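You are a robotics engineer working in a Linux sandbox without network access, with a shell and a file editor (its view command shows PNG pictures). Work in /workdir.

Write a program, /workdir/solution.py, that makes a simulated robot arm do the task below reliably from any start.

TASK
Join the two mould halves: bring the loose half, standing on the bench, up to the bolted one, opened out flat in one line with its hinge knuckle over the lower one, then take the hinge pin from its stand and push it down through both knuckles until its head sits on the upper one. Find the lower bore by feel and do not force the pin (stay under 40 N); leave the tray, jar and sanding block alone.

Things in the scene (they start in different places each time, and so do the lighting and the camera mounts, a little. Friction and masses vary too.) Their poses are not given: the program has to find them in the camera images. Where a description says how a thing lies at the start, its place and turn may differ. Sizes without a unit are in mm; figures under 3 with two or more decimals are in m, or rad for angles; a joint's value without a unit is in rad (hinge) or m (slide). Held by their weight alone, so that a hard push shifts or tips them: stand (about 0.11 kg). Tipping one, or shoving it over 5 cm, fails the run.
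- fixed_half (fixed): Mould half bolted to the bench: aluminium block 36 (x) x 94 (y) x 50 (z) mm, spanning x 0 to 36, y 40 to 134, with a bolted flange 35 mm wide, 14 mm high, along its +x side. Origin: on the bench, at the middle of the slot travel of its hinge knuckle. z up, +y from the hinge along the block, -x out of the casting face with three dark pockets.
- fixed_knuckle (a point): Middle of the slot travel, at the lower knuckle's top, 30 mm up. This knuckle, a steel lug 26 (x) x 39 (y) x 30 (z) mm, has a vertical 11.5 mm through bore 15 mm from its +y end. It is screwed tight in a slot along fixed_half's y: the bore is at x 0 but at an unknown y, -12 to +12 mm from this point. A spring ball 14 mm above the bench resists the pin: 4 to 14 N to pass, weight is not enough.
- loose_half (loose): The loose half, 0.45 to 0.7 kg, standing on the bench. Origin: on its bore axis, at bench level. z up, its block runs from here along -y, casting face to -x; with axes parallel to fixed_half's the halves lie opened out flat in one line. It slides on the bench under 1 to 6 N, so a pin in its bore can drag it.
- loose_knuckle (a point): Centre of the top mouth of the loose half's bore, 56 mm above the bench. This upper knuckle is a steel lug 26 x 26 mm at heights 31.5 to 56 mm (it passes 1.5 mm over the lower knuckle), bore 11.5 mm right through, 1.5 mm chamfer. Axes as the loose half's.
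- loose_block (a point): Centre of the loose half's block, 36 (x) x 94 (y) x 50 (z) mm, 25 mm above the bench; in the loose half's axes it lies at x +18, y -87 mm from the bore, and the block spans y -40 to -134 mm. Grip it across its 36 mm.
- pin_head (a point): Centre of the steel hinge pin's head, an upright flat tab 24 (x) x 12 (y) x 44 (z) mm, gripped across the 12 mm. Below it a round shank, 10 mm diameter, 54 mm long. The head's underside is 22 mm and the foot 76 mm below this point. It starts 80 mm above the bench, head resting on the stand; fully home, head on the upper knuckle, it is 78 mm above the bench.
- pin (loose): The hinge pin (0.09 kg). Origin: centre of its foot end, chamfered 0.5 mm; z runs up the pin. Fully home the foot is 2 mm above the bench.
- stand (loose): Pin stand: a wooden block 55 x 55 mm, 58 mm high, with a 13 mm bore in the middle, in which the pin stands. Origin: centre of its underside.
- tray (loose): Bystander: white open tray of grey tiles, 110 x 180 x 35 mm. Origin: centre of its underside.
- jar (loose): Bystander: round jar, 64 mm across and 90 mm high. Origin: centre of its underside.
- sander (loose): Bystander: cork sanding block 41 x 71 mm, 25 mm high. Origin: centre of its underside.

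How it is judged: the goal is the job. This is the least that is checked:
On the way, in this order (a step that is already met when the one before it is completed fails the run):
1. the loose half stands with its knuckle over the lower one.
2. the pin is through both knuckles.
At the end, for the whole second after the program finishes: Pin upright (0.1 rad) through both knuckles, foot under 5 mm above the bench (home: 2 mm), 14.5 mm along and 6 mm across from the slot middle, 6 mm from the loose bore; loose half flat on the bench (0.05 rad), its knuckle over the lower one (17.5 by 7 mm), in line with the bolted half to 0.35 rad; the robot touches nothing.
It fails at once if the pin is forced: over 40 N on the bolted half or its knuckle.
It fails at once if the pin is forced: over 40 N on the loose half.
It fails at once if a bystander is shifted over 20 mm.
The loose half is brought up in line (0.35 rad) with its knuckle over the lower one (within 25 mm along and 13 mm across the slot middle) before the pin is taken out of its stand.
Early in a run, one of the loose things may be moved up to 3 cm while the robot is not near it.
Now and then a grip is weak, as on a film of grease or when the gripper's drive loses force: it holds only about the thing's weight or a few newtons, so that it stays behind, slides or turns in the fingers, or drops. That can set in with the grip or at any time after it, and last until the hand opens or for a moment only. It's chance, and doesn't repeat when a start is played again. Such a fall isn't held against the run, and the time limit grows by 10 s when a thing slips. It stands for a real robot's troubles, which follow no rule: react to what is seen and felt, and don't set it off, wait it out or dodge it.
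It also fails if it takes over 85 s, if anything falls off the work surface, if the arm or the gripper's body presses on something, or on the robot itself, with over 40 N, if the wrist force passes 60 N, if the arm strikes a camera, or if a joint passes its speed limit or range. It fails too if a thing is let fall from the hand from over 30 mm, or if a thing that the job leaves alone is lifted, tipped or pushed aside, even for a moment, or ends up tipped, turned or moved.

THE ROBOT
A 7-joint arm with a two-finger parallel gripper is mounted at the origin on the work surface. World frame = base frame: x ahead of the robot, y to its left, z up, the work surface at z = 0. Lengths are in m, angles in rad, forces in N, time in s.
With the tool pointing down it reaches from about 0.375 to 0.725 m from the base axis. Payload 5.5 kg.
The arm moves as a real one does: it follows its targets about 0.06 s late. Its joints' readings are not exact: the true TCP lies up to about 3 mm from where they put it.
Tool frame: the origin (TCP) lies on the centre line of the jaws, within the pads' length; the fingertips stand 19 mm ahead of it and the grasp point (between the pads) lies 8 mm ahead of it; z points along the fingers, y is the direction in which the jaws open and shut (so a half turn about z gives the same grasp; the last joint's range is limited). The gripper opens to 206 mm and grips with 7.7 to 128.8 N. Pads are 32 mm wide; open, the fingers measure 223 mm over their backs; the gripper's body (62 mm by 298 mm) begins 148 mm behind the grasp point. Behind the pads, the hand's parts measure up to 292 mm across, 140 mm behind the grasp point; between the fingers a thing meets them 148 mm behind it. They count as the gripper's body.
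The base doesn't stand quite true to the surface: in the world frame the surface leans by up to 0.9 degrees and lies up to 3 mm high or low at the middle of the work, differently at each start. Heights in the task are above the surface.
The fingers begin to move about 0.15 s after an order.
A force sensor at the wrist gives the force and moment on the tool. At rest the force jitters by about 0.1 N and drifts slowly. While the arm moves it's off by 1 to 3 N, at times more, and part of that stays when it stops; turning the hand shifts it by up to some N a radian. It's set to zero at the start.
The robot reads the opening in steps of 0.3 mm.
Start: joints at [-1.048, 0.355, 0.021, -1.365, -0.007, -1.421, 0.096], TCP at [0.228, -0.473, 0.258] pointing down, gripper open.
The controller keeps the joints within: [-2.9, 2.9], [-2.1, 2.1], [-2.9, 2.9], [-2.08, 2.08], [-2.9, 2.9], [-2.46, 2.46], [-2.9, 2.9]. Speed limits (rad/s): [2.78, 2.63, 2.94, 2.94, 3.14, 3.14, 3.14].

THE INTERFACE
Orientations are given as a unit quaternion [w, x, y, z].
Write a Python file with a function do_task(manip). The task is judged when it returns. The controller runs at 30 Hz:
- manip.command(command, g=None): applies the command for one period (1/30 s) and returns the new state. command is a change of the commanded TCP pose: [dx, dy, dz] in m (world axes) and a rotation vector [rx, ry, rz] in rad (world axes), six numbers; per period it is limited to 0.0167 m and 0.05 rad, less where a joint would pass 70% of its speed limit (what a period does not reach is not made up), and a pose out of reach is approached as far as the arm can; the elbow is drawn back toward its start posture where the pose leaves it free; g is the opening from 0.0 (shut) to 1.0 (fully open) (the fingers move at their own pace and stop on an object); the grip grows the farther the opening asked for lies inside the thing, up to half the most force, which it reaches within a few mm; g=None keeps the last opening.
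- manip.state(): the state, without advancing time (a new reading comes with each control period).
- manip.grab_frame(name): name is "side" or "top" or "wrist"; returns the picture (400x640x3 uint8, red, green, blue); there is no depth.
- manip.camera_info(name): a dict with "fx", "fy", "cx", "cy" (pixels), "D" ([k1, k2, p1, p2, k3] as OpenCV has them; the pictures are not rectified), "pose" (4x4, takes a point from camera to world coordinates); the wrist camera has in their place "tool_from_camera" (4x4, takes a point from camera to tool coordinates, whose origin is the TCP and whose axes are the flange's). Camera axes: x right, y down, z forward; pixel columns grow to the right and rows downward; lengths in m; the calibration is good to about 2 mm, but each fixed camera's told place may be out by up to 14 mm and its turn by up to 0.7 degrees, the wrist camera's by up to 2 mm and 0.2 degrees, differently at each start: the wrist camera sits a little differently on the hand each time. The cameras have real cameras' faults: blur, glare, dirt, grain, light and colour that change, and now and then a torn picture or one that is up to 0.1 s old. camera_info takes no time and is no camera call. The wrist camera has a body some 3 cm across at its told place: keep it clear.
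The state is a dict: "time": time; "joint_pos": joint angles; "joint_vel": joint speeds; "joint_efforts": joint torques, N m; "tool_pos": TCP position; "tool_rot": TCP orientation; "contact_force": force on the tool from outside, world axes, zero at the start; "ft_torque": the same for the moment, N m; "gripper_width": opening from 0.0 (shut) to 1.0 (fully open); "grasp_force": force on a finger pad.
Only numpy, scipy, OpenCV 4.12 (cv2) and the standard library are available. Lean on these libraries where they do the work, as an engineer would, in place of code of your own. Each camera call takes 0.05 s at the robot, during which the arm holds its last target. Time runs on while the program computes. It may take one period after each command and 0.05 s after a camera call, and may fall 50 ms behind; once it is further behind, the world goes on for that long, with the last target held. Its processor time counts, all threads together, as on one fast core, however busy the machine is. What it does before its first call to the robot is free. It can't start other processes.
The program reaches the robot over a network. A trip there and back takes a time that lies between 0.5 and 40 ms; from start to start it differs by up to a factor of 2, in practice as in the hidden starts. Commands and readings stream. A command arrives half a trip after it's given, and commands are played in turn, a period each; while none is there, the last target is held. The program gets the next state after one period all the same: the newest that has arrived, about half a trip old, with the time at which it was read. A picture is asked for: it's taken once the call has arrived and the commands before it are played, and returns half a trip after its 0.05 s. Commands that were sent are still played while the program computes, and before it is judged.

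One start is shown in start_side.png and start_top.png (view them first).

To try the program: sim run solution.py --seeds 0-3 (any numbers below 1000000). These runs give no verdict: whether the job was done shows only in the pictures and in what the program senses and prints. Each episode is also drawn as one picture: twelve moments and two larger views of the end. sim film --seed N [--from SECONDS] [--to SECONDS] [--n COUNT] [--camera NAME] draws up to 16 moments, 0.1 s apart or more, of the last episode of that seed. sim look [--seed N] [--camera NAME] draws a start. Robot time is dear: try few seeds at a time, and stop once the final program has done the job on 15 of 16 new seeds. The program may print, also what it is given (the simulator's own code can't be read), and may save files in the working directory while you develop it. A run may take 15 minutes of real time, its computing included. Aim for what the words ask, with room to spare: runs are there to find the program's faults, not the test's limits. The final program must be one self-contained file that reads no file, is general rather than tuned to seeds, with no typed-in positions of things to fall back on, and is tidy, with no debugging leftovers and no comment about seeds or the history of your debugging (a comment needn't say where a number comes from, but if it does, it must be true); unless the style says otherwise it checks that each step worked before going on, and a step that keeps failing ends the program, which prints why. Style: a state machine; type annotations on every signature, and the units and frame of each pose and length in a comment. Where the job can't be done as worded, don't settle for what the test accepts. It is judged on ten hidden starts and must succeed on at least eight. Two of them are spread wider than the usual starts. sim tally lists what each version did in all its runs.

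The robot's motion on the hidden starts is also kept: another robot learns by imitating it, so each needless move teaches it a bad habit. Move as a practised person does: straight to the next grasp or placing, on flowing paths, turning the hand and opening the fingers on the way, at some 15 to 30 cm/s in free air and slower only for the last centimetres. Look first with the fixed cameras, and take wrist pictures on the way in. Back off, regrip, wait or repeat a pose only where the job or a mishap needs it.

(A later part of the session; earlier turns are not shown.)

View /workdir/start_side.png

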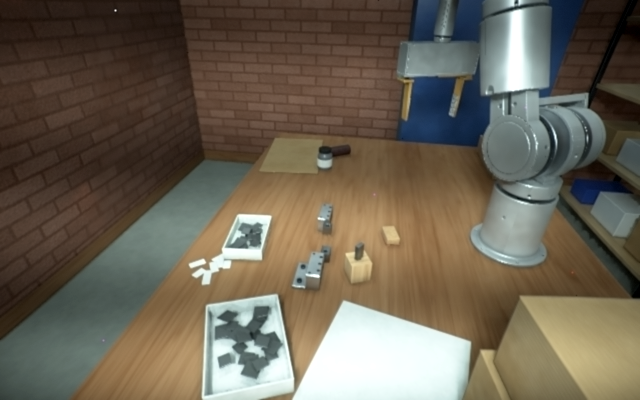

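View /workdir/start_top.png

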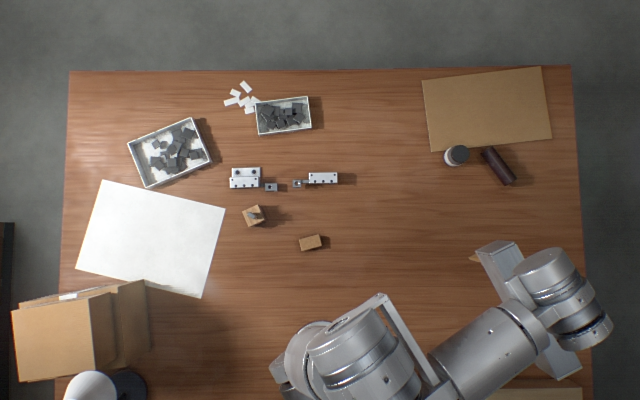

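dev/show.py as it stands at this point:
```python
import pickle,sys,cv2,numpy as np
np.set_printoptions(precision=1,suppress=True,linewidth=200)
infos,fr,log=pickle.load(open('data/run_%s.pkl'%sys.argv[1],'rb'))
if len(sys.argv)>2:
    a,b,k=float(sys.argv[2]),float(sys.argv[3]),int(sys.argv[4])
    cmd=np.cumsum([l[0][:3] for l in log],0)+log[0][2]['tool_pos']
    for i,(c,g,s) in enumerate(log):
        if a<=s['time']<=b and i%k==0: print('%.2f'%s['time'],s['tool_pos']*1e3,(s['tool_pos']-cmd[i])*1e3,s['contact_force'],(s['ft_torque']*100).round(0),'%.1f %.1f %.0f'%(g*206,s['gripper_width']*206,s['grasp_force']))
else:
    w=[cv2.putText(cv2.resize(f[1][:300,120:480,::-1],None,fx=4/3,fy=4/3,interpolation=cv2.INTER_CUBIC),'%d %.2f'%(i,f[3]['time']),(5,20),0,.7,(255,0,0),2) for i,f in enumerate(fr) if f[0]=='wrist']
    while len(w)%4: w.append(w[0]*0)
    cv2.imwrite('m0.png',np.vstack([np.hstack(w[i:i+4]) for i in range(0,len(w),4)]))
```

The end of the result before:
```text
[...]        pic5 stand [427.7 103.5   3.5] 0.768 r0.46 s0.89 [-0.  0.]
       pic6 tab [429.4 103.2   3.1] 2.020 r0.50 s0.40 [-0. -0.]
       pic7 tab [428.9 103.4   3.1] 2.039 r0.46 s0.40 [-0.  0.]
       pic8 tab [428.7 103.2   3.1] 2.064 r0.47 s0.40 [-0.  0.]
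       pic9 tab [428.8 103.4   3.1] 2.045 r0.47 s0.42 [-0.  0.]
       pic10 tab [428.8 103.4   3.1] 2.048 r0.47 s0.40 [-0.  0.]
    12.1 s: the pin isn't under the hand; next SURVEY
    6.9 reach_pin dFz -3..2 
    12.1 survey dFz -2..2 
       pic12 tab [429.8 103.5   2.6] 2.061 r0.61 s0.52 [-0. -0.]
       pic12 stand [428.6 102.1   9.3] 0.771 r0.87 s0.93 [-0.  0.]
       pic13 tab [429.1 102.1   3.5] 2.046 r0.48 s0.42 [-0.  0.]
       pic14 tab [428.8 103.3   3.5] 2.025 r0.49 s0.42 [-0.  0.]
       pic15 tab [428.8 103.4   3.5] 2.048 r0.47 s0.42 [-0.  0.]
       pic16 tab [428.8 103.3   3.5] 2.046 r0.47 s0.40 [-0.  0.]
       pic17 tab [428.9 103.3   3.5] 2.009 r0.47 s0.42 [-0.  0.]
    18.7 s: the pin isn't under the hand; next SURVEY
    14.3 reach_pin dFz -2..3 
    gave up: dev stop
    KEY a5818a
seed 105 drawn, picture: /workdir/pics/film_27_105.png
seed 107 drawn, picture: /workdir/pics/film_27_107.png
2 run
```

```bash
cd /workdir/dev && python3 show.py c43708 17.6 22.3 1; echo; python3 show.py c43708 26.6 29.5 1; python3 show.py c43708; cp m0.png m1.png; python3 ov.py tab a5818a c43708
```

View /workdir/dev/m0.png

View /workdir/dev/m1.png

```text
17.62 [561.5 130.5 118.7] [ 0.8 -0.3 -2.3] [-4.6 -0.2 17.7] [  6. 102.  -7.] 8.0 11.8 64
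17.66 [561.5 130.5 118.7] [ 0.9 -0.3 -2.3] [-5.  -0.  17.8] [  5. 112.  -7.] 8.0 11.8 64
17.69 [561.5 130.5 118.7] [ 0.9 -0.3 -2.3] [-5.2 -0.4 18.3] [  3. 121.  -6.] 8.0 11.8 64
17.73 [561.5 130.5 118.7] [ 0.9 -0.3 -2.3] [-5.4 -0.3 18.9] [  2. 131.  -7.] 8.0 11.8 64
17.76 [561.6 130.5 118.7] [ 0.9 -0.3 -2.3] [-5.8 -0.3 19.1] [ -1. 139.  -7.] 8.0 11.8 64
17.79 [561.6 130.5 118.7] [ 1.  -0.3 -2.3] [-6.1 -0.4 19.6] [ -2. 147.  -5.] 8.0 11.8 64
17.82 [561.6 130.5 118.6] [ 1.  -0.3 -2.4] [-6.1 -0.7 19.9] [ -3. 156.  -6.] 8.0 11.8 64
17.86 [561.7 130.5 118.6] [ 1.  -0.3 -2.4] [-5.9 -0.3 20. ] [ -8. 141.  -6.] 8.0 11.8 64
17.89 [561.7 130.5 118.6] [ 1.1 -0.3 -2.4] [-3.9 -0.5 18.2] [-4. 72. -7.] 8.0 11.8 64
17.93 [561.8 130.5 118.6] [ 1.9 -0.3 -5. ] [-3.2 -0.2 17. ] [ 7. 54. -7.] 8.0 11.8 64
17.96 [561.8 130.5 118.6] [ 1.9 -0.3 -5. ] [-3.2 -0.1 17.3] [ 4. 47. -7.] 8.0 11.8 64
17.99 [561.5 130.4 118.8] [ 1.6 -0.3 -4.9] [-0.3  0.1  5.7] [ 13. -57.  -8.] 8.0 11.8 64
18.02 [561.1 130.4 119.1] [ 1.2 -0.3 -4.6] [-1.7  0.   0.3] [ -0. -11.  -8.] 8.0 11.8 64
18.06 [560.7 130.5 119.3] [ 0.8 -0.3 -4.4] [-2.3 -0.4 -0.9] [-4. -5. -8.] 8.0 11.8 64
18.09 [560.5 130.5 119.5] [ 0.6 -0.2 -4.2] [-1.5 -0.9 -0.9] [-21. -18.  -8.] 8.0 11.8 64
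18.12 [560.2 130.5 119.6] [ 0.3 -0.3 -4. ] [-1.6 -0.9 -1. ] [-18. -19.  -8.] 8.0 11.8 64
18.16 [559.9 130.5 119.8] [-0.  -0.3 -3.8] [-2.2 -0.7 -1.2] [-14. -19.  -8.] 8.0 11.8 64
18.19 [559.6 130.5 120.1] [-0.3 -0.3 -3.5] [-2.2 -0.6 -1.2] [-12. -16.  -8.] 8.0 11.8 64
18.23 [559.5 130.4 120.5] [-0.4 -0.4 -3.2] [-1.9 -0.5 -0.9] [ -8. -17.  -7.] 8.0 11.8 64
18.34 [559.4 130.2 121.9] [-0.5 -0.5 -1.7] [-2.1 -0.3 -0.8] [-3. -8. -8.] 8.0 11.8 64
18.38 [559.4 130.2 122.3] [-0.5 -0.5 -1.4] [-2.1 -0.1 -0.8] [-3. -9. -8.] 8.0 11.8 64
18.41 [559.4 130.2 122.6] [-0.5 -0.5 -1.1] [-1.9 -0.2 -0.9] [-3. -8. -8.] 8.0 11.8 64
18.44 [559.4 130.2 122.8] [-0.4 -0.5 -0.8] [-1.8 -0.7 -0.6] [-5. -9. -8.] 8.0 11.8 64
18.48 [559.4 130.3 123. ] [-0.3 -0.5 -0.6] [-1.5 -0.5 -0.8] [ -7. -12.  -8.] 8.0 11.8 64
18.51 [559.4 130.3 123.2] [-0.2 -0.5 -0.5] [-1.8 -0.4 -1.1] [ -6. -13.  -7.] 8.0 11.8 64
18.54 [559.5 130.3 123.3] [ 0.  -0.5 -0.3] [-1.9 -0.3 -1. ] [-1. -4. -8.] 8.0 11.8 64
18.57 [559.6 130.3 123.5] [ 0.2 -0.5 -0.1] [-2.1 -0.4 -1.2] [-2. -5. -8.] 8.0 11.8 64
18.61 [559.6 130.4 123.7] [ 0.4 -0.5  0.1] [-1.8 -0.3 -0.9] [-1. -4. -7.] 8.0 11.8 64
18.64 [559.7 130.5 123.9] [ 0.6 -0.4  0.3] [-1.9 -0.1 -0.7] [-1. -4. -7.] 8.0 11.8 64
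18.68 [559.7 130.6 124. ] [ 0.7 -0.4  0.5] [-1.9 -0.2 -0.8] [-5. -6. -8.] 8.0 11.8 64
18.71 [559.8 130.6 124.2] [ 0.9 -0.3  0.8] [-2.  -0.4 -0.4] [-13.  -6.  -8.] 8.0 11.8 64
18.74 [559.9 130.7 124.4] [ 1.  -0.3  0.9] [-1.8 -0.6 -0.7] [-17.  -2.  -7.] 8.0 11.8 64
18.77 [559.9 130.7 124.5] [ 1.  -0.3  1.1] [-2.2 -0.7 -0.7] [-23.  -2.  -7.] 8.0 11.8 64
18.81 [560.  130.7 124.6] [ 1.1 -0.3  1.3] [-2.1 -0.9 -0.6] [-30.  -1.  -8.] 8.0 11.8 64
18.84 [560.  130.7 124.6] [ 1.1 -0.2  1.3] [-2.  -1.2 -1. ] [-37.   1.  -7.] 8.0 11.8 64
18.88 [560.  130.8 124.7] [ 1.1 -0.2  1.4] [-1.8 -1.1 -1. ] [-41.  -4.  -7.] 8.0 11.8 64
18.91 [560.  130.8 124.6] [ 1.1 -0.1  1.4] [-2.  -1.3 -0.8] [-47.  -7.  -7.] 8.0 11.8 64
18.94 [560.  130.9 124.6] [ 1.1 -0.1  1.5] [-1.9 -1.  -0.6] [-44.  -9.  -7.] 8.0 11.8 64
18.98 [560.  130.9 124.6] [ 1.1 -0.1  1.4] [-1.6 -1.1 -0.8] [-40.  -7.  -7.] 8.0 11.8 64
19.01 [559.8 130.8 124.5] [ 0.9 -0.1  1.4] [-1.6 -1.  -0.7] [-35. -21.  -7.] 8.0 11.8 64
19.04 [559.6 130.8 124.3] [ 0.7 -0.2  1.3] [-1.3 -0.6 -1.2] [-22. -19.  -7.] 8.0 11.8 64
19.07 [559.3 130.7 124.1] [ 0.4 -0.2  1.1] [-1.6 -0.6 -0.9] [-23. -18.  -8.] 8.0 11.8 64
19.11 [559.1 130.7 124. ] [-0.1 -0.2  3.9] [-1.5 -0.7 -1. ] [-20. -19.  -8.] 8.0 11.8 64
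19.14 [558.8 130.6 123.8] [-0.4 -0.3  3.8] [-1.1 -0.5 -0.9] [ -9. -24.  -8.] 8.0 11.8 64
19.18 [558.5 130.5 123.5] [-0.6 -0.4  3.5] [-2.5 -0.6 -0.7] [ -8. -11.  -8.] 8.0 11.8 64
19.21 [558.6 130.5 123. ] [-0.6 -0.4  3. ] [-2.2 -0.4 -1. ] [ 0. -6. -8.] 8.0 11.8 64
19.24 [558.6 130.4 122.6] [-0.6 -0.5  2.6] [-2.1 -0.5 -1.2] [-1. -7. -7.] 8.0 11.8 64
19.27 [558.4 130.4 122.2] [-0.8 -0.5  2.3] [-1.8 -0.6 -1. ] [-12. -19.  -8.] 8.0 11.8 64
19.31 [558.3 130.4 122. ] [-0.9 -0.5  2.2] [-1.6 -0.1 -0.9] [-12. -13.  -6.] 8.0 11.8 64
19.34 [558.4 130.4 121.9] [-0.8 -0.5  2.1] [-1.8 -0.2 -1.2] [-6. -5. -7.] 8.0 11.8 64
19.38 [558.6 130.5 121.9] [-0.6 -0.4  2.2] [-1.7 -0.2 -1.1] [ 3. -3. -7.] 8.0 11.8 64
19.41 [558.8 130.5 121.9] [-0.4 -0.4  2.2] [-1.6 -0.3 -0.9] [-2. -4. -8.] 8.0 11.8 64
19.44 [559.  130.5 121.9] [-0.2 -0.4  2.2] [-2.  -0.6 -0.8] [-2. -5. -7.] 8.0 11.8 64
19.48 [559.2 130.5 121.9] [ 0.  -0.4  2.3] [-1.8 -0.4 -1. ] [-2. -5. -8.] 8.0 11.8 64
19.51 [559.3 130.6 121.9] [ 0.1 -0.3  2.3] [-2.  -0.5 -0.9] [-1. -5. -8.] 8.0 11.8 64
19.54 [559.5 130.6 121.9] [ 0.3 -0.3  2.3] [-2.2 -0.6 -0.8] [-2. -2. -9.] 8.0 11.8 64
19.57 [559.5 130.6 121.8] [ 0.3 -0.3  2.3] [-2.6 -0.7 -0.5] [-11.   4.  -8.] 8.0 11.8 64
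19.61 [559.6 130.6 121.6] [ 0.4 -0.3  2.2] [-2.3 -0.9 -0.8] [-11.   3.  -9.] 8.0 11.8 64
19.64 [559.6 130.6 121.4] [ 0.4 -0.3  2. ] [-2.4 -0.6 -0.9] [-9.  1. -9.] 8.0 11.8 64
19.68 [559.6 130.6 121.2] [ 0.4 -0.3  1.9] [-2.4 -0.4 -0.8] [-9.  1. -8.] 8.0 11.8 64
19.71 [559.6 130.6 120.9] [ 0.4 -0.3  1.8] [-2.3 -0.7 -0.8] [-10.   2.  -8.] 8.0 11.8 64
19.74 [559.7 130.6 120.7] [ 0.5 -0.3  1.9] [-2.4 -0.6 -0.6] [-14.   5.  -8.] 8.0 11.8 64
19.77 [559.7 130.6 120.4] [ 0.5 -0.3  1.8] [-2.5 -0.7 -0.7] [-18.   7.  -8.] 8.0 11.8 64
19.81 [559.7 130.6 120. ] [ 0.5 -0.3  1.7] [-2.5 -0.4 -0.6] [-18.   5.  -8.] 8.0 11.8 64
19.84 [559.7 130.6 119.7] [ 0.5 -0.3  1.6] [-1.8 -0.3 -0.9] [-11.   0.  -7.] 8.0 11.8 64
19.88 [559.6 130.6 119.3] [ 0.4 -0.3  1.5] [-1.9 -0.2 -1.2] [-4. -3. -7.] 8.0 11.8 64
19.91 [559.7 130.6 119. ] [ 0.5 -0.3  1.5] [-2.2  0.2 15.9] [-0. 16. -7.] 8.0 11.8 64
19.94 [559.8 130.5 118.9] [ 0.6 -0.4  0.4] [-4.   0.5 19.6] [30. 74. -7.] 8.0 11.8 64
19.98 [559.8 130.5 118.9] [ 0.7 -0.4  0.3] [-4.4  0.7 19.2] [37. 97. -6.] 8.0 11.8 64
20.01 [559.8 130.6 118.9] [ 0.7 -0.3 -0.1] [-4.6  0.4 19.5] [24. 95. -6.] 8.0 11.8 64
20.04 [559.9 130.6 118.9] [ 0.7 -0.3 -0.6] [-4.5  0.1 20. ] [ 9. 94. -7.] 8.0 11.8 64
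20.07 [559.9 130.6 118.9] [ 0.7 -0.3 -1.1] [-4.7  0.  20.6] [ 1. 97. -6.] 8.0 11.8 64
20.11 [559.9 130.6 118.9] [ 0.7 -0.3 -1.6] [-4.9  0.3 20.3] [ 21. 113.  -7.] 8.0 11.8 64
20.14 [559.9 130.6 118.9] [ 0.7 -0.3 -1.9] [-5.2  0.3 20.7] [ 25. 121.  -6.] 8.0 11.8 64
20.18 [559.9 130.6 118.8] [ 0.7 -0.3 -2.1] [-5.3  0.1 21.3] [ 14. 127.  -5.] 8.0 11.8 64
20.21 [560.  130.6 118.8] [ 0.8 -0.3 -2.1] [-5.8  0.2 22.1] [ 10. 134.  -6.] 8.0 11.8 64
20.24 [560.  130.6 118.8] [ 0.8 -0.3 -2.1] [-5.6 -0.  22.2] [ 10. 141.  -7.] 8.0 11.8 64
20.27 [560.  130.6 118.8] [ 0.8 -0.3 -2.1] [-6.  -0.1 22.5] [ 10. 147.  -6.] 8.0 11.8 64
20.31 [559.9 130.6 118.8] [ 0.8 -0.3 -2.1] [-5.4  0.1 22. ] [ 17. 125.  -5.] 8.0 11.8 64
20.34 [559.9 130.6 118.8] [ 0.7 -0.3 -2.1] [-4.9  0.4 22.4] [ 23. 108.  -7.] 8.0 11.8 64
20.38 [559.9 130.6 118.8] [ 0.7 -0.3 -2.1] [-5.1  0.4 22.7] [ 23. 113.  -6.] 8.0 11.8 64
20.41 [559.9 130.6 118.8] [ 0.7 -0.3 -2.2] [-5.1  0.6 22.9] [ 22. 116.  -6.] 8.0 11.8 64
20.44 [559.9 130.6 118.8] [ 0.8 -0.3 -2.1] [-5.2  0.4 23. ] [ 21. 120.  -7.] 8.0 11.8 64
20.48 [559.9 130.6 118.8] [ 0.8 -0.3 -2.1] [-5.3  0.2 23. ] [ 20. 124.  -6.] 8.0 11.8 64
20.51 [560.  130.6 118.8] [ 0.8 -0.3 -2.2] [-5.4  0.2 23.5] [ 20. 128.  -6.] 8.0 11.8 64
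20.54 [560.  130.6 118.8] [ 0.8 -0.3 -2.2] [-5.5  0.2 23.5] [ 19. 131.  -6.] 8.0 11.8 64
20.57 [560.  130.6 118.8] [ 0.8 -0.3 -2.2] [-5.7  0.2 23.8] [ 19. 136.  -6.] 8.0 11.8 64
20.61 [560.  130.6 118.8] [ 0.8 -0.3 -2.2] [-5.5  0.2 23.7] [ 19. 139.  -7.] 8.0 11.8 64
20.64 [560.  130.6 118.8] [ 0.8 -0.3 -2.2] [-5.6  0.  23.9] [ 17. 141.  -6.] 8.0 11.8 64
20.68 [560.  130.6 118.8] [ 1.1 -0.4 -4.7] [-5.7  0.1 24.1] [ 18. 146.  -6.] 8.0 11.8 64
20.71 [559.9 130.6 118.8] [ 1.1 -0.4 -4.7] [-4.   0.3 23.3] [30. 98. -7.] 8.0 11.8 64
20.74 [559.5 130.5 118.9] [ 0.6 -0.5 -4.6] [ 0.   1.2 13.8] [ 63. -85.  -9.] 8.0 11.8 64
20.77 [559.2 130.4 119.1] [ 0.3 -0.5 -4.4] [-0.6 -0.3  6.2] [ -6. -47.  -7.] 8.0 11.8 64
20.81 [559.  130.4 119.1] [ 0.1 -0.5 -4.4] [-0.9 -0.3  5. ] [  2. -41.  -7.] 8.0 11.8 64
20.84 [558.9 130.4 119.1] [-0.  -0.5 -4.4] [-1.  -0.2  5.7] [ -4. -45.  -8.] 8.0 11.8 64
20.88 [558.9 130.4 119.1] [-0.  -0.5 -4.4] [-0.9 -0.2  6. ] [ -6. -43.  -8.] 8.0 11.8 64
20.91 [558.9 130.4 119.1] [-0.  -0.5 -4.4] [-1.1 -0.1  6.2] [ -0. -37.  -8.] 8.0 11.8 64
20.94 [558.9 130.4 119.1] [ 0.  -0.5 -4.4] [-0.9  0.   6.5] [  1. -33.  -7.] 8.0 11.8 64
20.98 [558.9 130.4 119.1] [ 0.  -0.5 -4.4] [-1.3 -0.2  6.4] [  2. -31.  -7.] 8.0 11.8 64
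21.01 [558.9 130.4 119.1] [ 0.  -0.5 -4.4] [-1.1 -0.1  7.1] [  3. -28.  -8.] 8.0 11.8 64
21.04 [558.9 130.4 119.1] [ 0.  -0.5 -4.4] [-1.4 -0.2  7.1] [  2. -26.  -8.] 8.0 11.8 64
21.07 [558.9 130.4 119.1] [ 0.  -0.5 -4.4] [-1.4 -0.2  7.2] [  2. -22.  -7.] 8.0 11.8 64
21.11 [558.9 130.4 119.1] [ 0.  -0.5 -4.4] [-1.4 -0.3  7.3] [  1. -17.  -8.] 8.0 11.8 64
21.14 [558.9 130.4 119.1] [ 0.  -0.5 -4.4] [-1.5 -0.4  7.5] [  1. -16.  -7.] 8.0 11.8 64
21.26 [559.  130.4 119.1] [ 0.1 -0.5 -4.4] [-1.8 -0.4  8.1] [-1. -7. -7.] 8.0 11.8 64
21.29 [559.  130.4 119.1] [ 0.  -0.5 -4.4] [-1.8 -0.2  7.9] [-1. -6. -7.] 8.0 11.8 64
21.32 [559.  130.4 119.1] [-0.  -0.5 -4.4] [-1.8 -0.3  8.3] [ 0. -5. -8.] 8.0 11.8 64
21.36 [559.  130.4 119.1] [-0.1 -0.4 -4.4] [-1.9 -0.1  8.2] [ 3. -3. -7.] 8.0 11.8 64
21.39 [559.  130.4 119.1] [-0.3 -0.4 -4.4] [-1.9 -0.2  8.9] [ 5.  1. -7.] 8.0 11.8 64
21.43 [559.  130.4 119.1] [-0.4 -0.3 -4.4] [-2.   0.1  8.8] [10.  5. -8.] 8.0 11.8 64
21.46 [558.9 130.3 119.1] [-0.7 -0.2 -4.4] [-1.5  0.7  8.9] [ 28. -27.  -7.] 8.0 11.8 64
21.49 [558.9 130.3 119.1] [-1.  -0.1 -4.4] [-1.1  0.9  7.6] [ 40. -26.  -8.] 8.0 11.8 64
21.52 [559.  130.3 119.2] [-1.2 -0.  -4.3] [-1.8  0.7  3.8] [31. -5. -9.] 8.0 11.8 64
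21.56 [559.  130.2 119.3] [-1.2 -0.1 -2. ] [-1.7  0.1 -0.6] [ 2. -7. -7.] 8.0 11.8 64
21.59 [559.  130.  119.4] [-1.2 -0.3 -2. ] [-2.4 -0.2 -0.8] [-3.  3. -8.] 8.0 11.8 64
21.62 [559.1 129.9 119.4] [-1.1 -0.4 -2.3] [-1.8 -0.1 -0.6] [-1. -5. -7.] 8.0 11.8 64
21.66 [559.2 129.8 119.4] [-1.1 -0.5 -2.8] [-1.9 -0.3 -0.5] [-3. -7. -7.] 8.0 11.8 64
21.69 [559.2 129.7 119.4] [-1.  -0.6 -3.3] [-2.  -0.3 -1.1] [-3. -3. -8.] 8.0 11.8 64
21.73 [559.3 129.7 119.5] [-1.  -0.6 -3.7] [-1.6 -0.  -1.3] [-0. -9. -8.] 8.0 11.8 64
21.76 [559.2 129.6 119.7] [-1.  -0.7 -3.9] [-2.1 -0.2 -1.5] [ 1. -6. -8.] 8.0 11.8 64
21.79 [559.1 129.4 120. ] [-1.1 -0.9 -3.7] [-2.4 -0.4 -0.9] [-2. -3. -8.] 8.0 11.8 64
21.82 [559.2 129.3 120.5] [-1.1 -1.  -3.2] [-2.4 -0.7 -1. ] [-6. -1. -7.] 8.0 11.8 64
21.86 [559.4 129.3 121. ] [-0.8 -1.  -2.7] [-1.9 -0.4 -0.6] [-4. -2. -7.] 8.0 11.8 64
21.98 [560.4 130.  122.6] [-0.8 -0.5 -3.4] [-1.9 -0.1 -1. ] [-1.  4. -7.] 8.0 11.8 64
22.01 [560.3 130.1 122.9] [-0.8 -0.4 -3.1] [-1.1  0.  -1.4] [  0. -11.  -7.] 8.0 11.8 64
22.04 [559.9 130.  123.5] [-1.3 -0.5 -2.5] [-2.8 -0.1 -1.8] [-3.  1. -7.] 8.0 11.8 64
22.07 [559.8 129.9 124.4] [-1.5 -0.5 -1.6] [-3.  -0.1 -1.1] [-3. 10. -7.] 8.0 11.8 64
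22.11 [560.4 130.  125.4] [-0.9 -0.4 -0.7] [-2.4 -0.4 -0.4] [-3.  2. -7.] 8.0 11.8 64
22.14 [561.4 130.3 126.1] [-0.1 -0.1  0.1] [-1.4 -0.6 -0.1] [-5.  3. -7.] 8.0 11.8 64
22.18 [562.1 130.4 126.6] [0.5 0.1 0.5] [-1.7 -0.3 -0.3] [-6.  2. -7.] 8.0 11.8 64
22.21 [562.4 130.4 126.8] [0.7 0.1 0.8] [-1.5 -0.4 -0.2] [-4.  4. -6.] 8.0 11.8 64
22.24 [562.5 130.3 126.8] [0.6 0.1 0.9] [-2.  -0.3 -0.8] [-2.  8. -6.] 8.0 11.8 64
22.27 [562.5 130.2 126.8] [0.6 0.1 0.9] [-2.2 -0.4 -0.5] [ 1. 11. -7.] 8.0 11.8 64

26.62 [560.7 129.  118.8] [ 0.7 -0.4 -2.1] [-3.4 -0.3 16.1] [-7. 49. -7.] 8.0 11.8 64
26.66 [560.7 129.  118.8] [ 1.  -0.5 -4.6] [-3.4 -0.6 16.2] [-7. 49. -7.] 8.0 11.8 64
26.69 [560.7 129.  118.8] [ 1.  -0.5 -4.6] [-2.1 -0.2 15.7] [-0. 25. -8.] 8.0 11.8 64
26.73 [560.3 128.9 118.8] [ 0.6 -0.6 -4.5] [ 0.3  0.3 11.2] [ 30. -88.  -9.] 8.0 11.8 64
26.76 [559.9 128.8 118.9] [ 0.2 -0.8 -4.4] [-1.5 -0.3  9.2] [ 16. -20.  -8.] 8.0 11.8 64
26.79 [559.6 128.7 119.1] [-0.1 -0.9 -4.3] [-1.4  0.2  8. ] [ 19. -37.  -8.] 8.0 11.8 64
26.82 [559.6 128.7 119.1] [-0.1 -0.9 -4.3] [-0.9  0.4  6.8] [ 22. -44.  -7.] 8.0 11.8 64
26.86 [559.6 128.7 119.1] [-0.1 -0.9 -4.3] [-0.8  0.3  6.6] [ 20. -44.  -7.] 8.0 11.8 64
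26.89 [559.6 128.7 119.1] [-0.1 -0.9 -4.3] [-0.8  0.4  7. ] [ 21. -43.  -7.] 8.0 11.8 64
26.93 [559.6 128.7 119.1] [-0.1 -0.9 -4.3] [-0.8  0.2  6.9] [ 21. -43.  -8.] 8.0 11.8 64
26.96 [559.6 128.7 119.1] [-0.1 -0.9 -4.3] [-0.8  0.5  6.9] [ 21. -43.  -8.] 8.0 11.8 64
26.99 [559.6 128.7 119.1] [-0.1 -0.9 -4.3] [-0.8  0.3  6.6] [ 21. -44.  -8.] 8.0 11.8 64
27.02 [559.6 128.7 119.1] [-0.1 -0.9 -4.3] [-0.8  0.6  6.7] [ 22. -43.  -7.] 8.0 11.8 64
27.06 [559.6 128.7 119.1] [-0.1 -0.9 -4.3] [-0.6  0.3  6.9] [ 21. -44.  -7.] 8.0 11.8 64
27.09 [559.6 128.7 119.1] [-0.1 -0.9 -4.3] [-0.9  0.5  6.9] [ 22. -44.  -8.] 8.0 11.8 64
27.12 [559.6 128.7 119.1] [-0.1 -0.9 -4.3] [-0.8  0.4  7. ] [ 20. -44.  -8.] 8.0 11.8 64
27.16 [559.6 128.7 119.1] [-0.1 -0.9 -4.3] [-0.6  0.3  6.8] [ 20. -43.  -7.] 8.0 11.8 64
27.27 [559.6 128.7 119.1] [-0.1 -0.9 -4.3] [-0.7  0.5  6.8] [ 21. -42.  -7.] 8.0 11.8 64
27.30 [559.6 128.7 119.1] [-0.1 -0.9 -4.3] [-0.8  0.5  6.9] [ 21. -43.  -8.] 8.0 11.8 64
27.33 [559.6 128.7 119.1] [-0.1 -1.  -4.3] [-0.7  0.5  6.8] [ 20. -43.  -8.] 8.0 11.8 64
27.37 [559.6 128.7 119.1] [-0.1 -1.1 -4.3] [-0.6  0.4  6.8] [ 21. -43.  -7.] 8.0 11.8 64
27.40 [559.6 128.7 119.1] [-0.2 -1.3 -4.3] [-0.9  0.3  6.8] [ 20. -43.  -7.] 8.0 11.8 64
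27.43 [559.6 128.7 119.1] [-0.2 -1.5 -4.3] [-0.7  0.4  6.7] [ 21. -44.  -8.] 8.0 11.8 64
27.47 [559.6 128.7 119.1] [-0.2 -1.8 -4.3] [-0.9  0.3  6.8] [ 21. -43.  -8.] 8.0 11.8 64
27.50 [559.6 128.7 119.1] [-0.3 -2.1 -4.3] [-0.9  0.4  6.8] [ 21. -43.  -8.] 8.0 11.8 64
27.53 [559.6 128.7 119.1] [-1.1 -2.9 -6.7] [-1.1  0.1  5.8] [ 17. -31.  -8.] 8.0 11.8 64
27.57 [559.5 128.7 119.2] [-1.1 -2.9 -4.2] [-0.9  0.3  0.9] [ 11. -33.  -8.] 8.0 11.8 64
27.60 [559.  128.5 119.6] [-1.7 -3.1 -4. ] [-2.6 -0.2 -1.1] [ 6.  0. -7.] 8.0 11.8 64
27.63 [559.  128.5 120.1] [-1.7 -3.1 -3.8] [-3.1 -0.5 -0.7] [-6.  8. -8.] 8.0 11.8 64
27.67 [559.6 128.6 120.6] [-1.  -2.9 -4.3] [-2.1 -0.  -0.4] [-1. -7. -8.] 8.0 11.8 64
27.78 [560.  128.8 121.9] [-0.6 -2.8 -3.8] [-2.4  0.4 -0.7] [ 3. -1. -8.] 8.0 11.8 64
27.82 [560.2 128.7 122.4] [-0.5 -2.9 -3.5] [-2.3 -0.2 -0.7] [11.  9. -9.] 8.0 11.8 64
27.85 [560.3 128.6 122.9] [-0.4 -3.  -3. ] [-2.4 -0.5 -1. ] [ 5.  7. -8.] 8.0 11.8 64
27.88 [560.3 128.8 123.6] [-0.4 -2.9 -2.3] [-2.6 -0.6 -0.9] [-1.  1. -8.] 8.0 11.8 64
27.92 [560.4 129.  124.2] [-0.2 -2.8 -1.7] [-2.2 -0.3 -0.7] [ 1.  5. -8.] 8.0 11.8 64
27.95 [560.6 129.3 124.7] [-0.1 -2.6 -1.2] [-2.3 -0.2 -0.7] [-1.  9. -7.] 8.0 11.8 64
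27.98 [560.8 129.6 125.1] [ 0.1 -2.4 -0.7] [-2.1 -0.3 -0.9] [-6.  8. -9.] 8.0 11.8 64
28.02 [561.  129.9 125.4] [ 0.2 -2.3 -0.4] [-2.2 -0.5 -0.8] [-8.  5. -8.] 8.0 11.8 64
28.05 [561.  130.1 125.7] [ 0.2 -2.2 -0.1] [-2.4 -0.8 -0.9] [-13.   6.  -8.] 8.0 11.8 64
28.08 [561.  130.4 125.8] [ 0.2 -2.1  0. ] [-2.2 -1.  -1. ] [-21.   5.  -8.] 8.0 11.8 64
28.12 [561.  130.7 125.9] [ 0.2 -1.9  0.1] [-2.3 -1.2 -1.2] [-35.  -0.  -8.] 8.0 11.8 64
28.15 [561.  130.9 125.9] [ 0.2 -1.7  0.2] [-1.9 -1.6 -1.4] [-44.  -6.  -9.] 8.0 11.8 64
28.18 [561.  131.1 126. ] [ 0.2 -1.5  0.3] [-2.1 -1.9 -1.1] [-45.  -6.  -8.] 8.0 11.8 64
28.22 [561.1 131.4 126. ] [ 0.2 -1.3  0.4] [-2.  -1.6 -0.9] [-42.  -7.  -8.] 8.0 11.8 64
28.25 [561.1 131.6 126. ] [ 0.3 -1.   0.4] [-1.9 -1.5 -0.9] [-43.  -7.  -9.] 8.0 11.8 64
28.28 [561.1 131.8 126. ] [ 0.2 -0.9  0.5] [-2.  -1.6 -0.7] [-43.  -8.  -8.] 8.0 11.8 64
28.32 [561.  131.9 126. ] [ 0.2 -0.7  0.5] [-1.8 -1.4 -0.8] [-43.  -8.  -8.] 8.0 11.8 64
28.35 [561. 132. 126.] [ 0.2 -0.6  0.6] [-1.8 -1.4 -0.8] [-44. -10.  -8.] 8.0 11.8 64
28.38 [561.  132.1 126. ] [ 0.2 -0.6  0.6] [-2.  -1.4 -1. ] [-45.  -9.  -8.] 8.0 11.8 64
28.42 [561.  132.1 126. ] [ 0.5 -1.7  4.6] [-2.2 -1.6 -0.7] [-46. -10.  -8.] 8.0 11.8 64
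28.45 [561.  132.1 126. ] [ 0.5 -1.7  4.6] [-1.8 -2.1 -0.9] [-53. -11.  -8.] 8.0 11.8 64
28.48 [561.  132.4 126. ] [ 0.4 -1.4  4.7] [-2.3 -2.3 -0.6] [-63.  -1.  -9.] 8.0 11.8 64
28.52 [561.2 132.9 125.9] [ 0.7 -0.9  4.6] [-2.  -1.3 -0.9] [-45.  -1.  -8.] 8.0 11.8 64
28.55 [561.6 133.4 125.8] [ 1.1 -0.3  4.5] [-1.7 -0.9 -1.1] [-35.  -6.  -8.] 8.0 11.8 64
28.58 [561.9 133.8 125.6] [1.4 0.1 4.4] [-2.1 -0.8 -0.9] [-37.  -7.  -8.] 8.0 11.8 64
28.62 [562.  134.1 125.4] [1.5 0.3 4.3] [-1.8 -0.9 -0.7] [-39.  -8.  -8.] 8.0 11.8 64
28.65 [562.  134.1 125.2] [1.5 0.3 4.1] [-2.2 -1.4 -0.7] [-45. -11.  -8.] 8.0 11.8 64
28.68 [561.9 134.1 125. ] [1.4 0.3 4. ] [-2.1 -1.7 -1. ] [-40. -14.  -9.] 8.0 11.8 64
28.72 [561.9 134.1 124.8] [1.3 0.3 3.8] [-1.8 -1.4 -0.6] [-34. -15.  -9.] 8.0 11.8 64
28.75 [561.8 134.1 124.6] [1.2 0.3 3.6] [-2.1 -1.1 -0.9] [-28. -16.  -9.] 8.0 11.8 64
28.78 [561.6 134.  124.2] [1.1 0.2 3.3] [-1.6 -0.8 -0.8] [-25. -17.  -7.] 8.0 11.8 64
28.82 [561.5 134.  123.9] [1.  0.2 2.9] [-1.6 -1.1 -0.9] [-26. -16.  -8.] 8.0 11.8 64
28.85 [561.4 133.9 123.4] [0.8 0.2 2.5] [-2.  -0.8 -0.6] [-21. -17.  -9.] 8.0 11.8 64
28.88 [561.2 133.9 123. ] [0.7 0.1 2.2] [-1.8 -0.5 -0.8] [-13. -16.  -8.] 8.0 11.8 64
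28.92 [561.1 133.8 122.6] [0.5 0.1 1.8] [-1.7 -0.7 -0.8] [ -9. -16.  -8.] 8.0 11.8 64
28.95 [561.  133.8 122.3] [0.4 0.1 1.5] [-1.7 -0.9 -0.8] [-10. -16.  -8.] 8.0 11.8 64
28.98 [560.9 133.8 122. ] [0.3 0.  1.2] [-1.3 -0.6 -0.9] [ -9. -17.  -7.] 8.0 11.8 64
29.02 [560.8 133.8 121.7] [0.3 0.  1. ] [-1.7 -0.5 -1. ] [-10. -17.  -8.] 8.0 11.8 64
29.05 [560.8 133.8 121.6] [ 0.2 -0.   0.9] [-1.7 -0.8 -0.8] [-10. -17.  -8.] 8.0 11.8 64
29.08 [560.7 133.7 121.4] [ 0.2 -0.   0.8] [-2.  -0.5 -0.8] [ -9. -17.  -7.] 8.0 11.8 64
29.12 [560.7 133.8 121.3] [ 0.2 -0.   0.9] [-1.7 -0.5 -0.7] [-10. -18.  -7.] 8.0 11.8 64
29.15 [560.7 133.8 121.2] [ 0.2 -0.   0.9] [-1.8 -0.6 -0.9] [-10. -16.  -8.] 8.0 11.8 64
29.18 [560.8 133.8 121.1] [ 0.2 -0.   0.9] [-1.8 -0.7 -0.4] [ -8. -14.  -8.] 8.0 11.8 64
29.22 [560.8 133.8 121. ] [0.6 2.  4.6] [-1.9 -0.4 -0.7] [ -7. -13.  -8.] 8.0 11.8 64
29.25 [560.9 133.8 120.8] [0.7 2.1 4.5] [-3.1 -0.7  0.8] [-5.  7. -8.] 8.0 11.8 64
29.28 [561.5 134.  120. ] [1.4 2.3 3.8] [-1.5 -0.   0.3] [  0. -10.  -8.] 8.0 11.8 64
29.32 [561.8 134.1 118.7] [1.7 2.4 2.8] [-4.9 -1.5 42. ] [-32.  78.  -7.] 8.0 11.8 64
```

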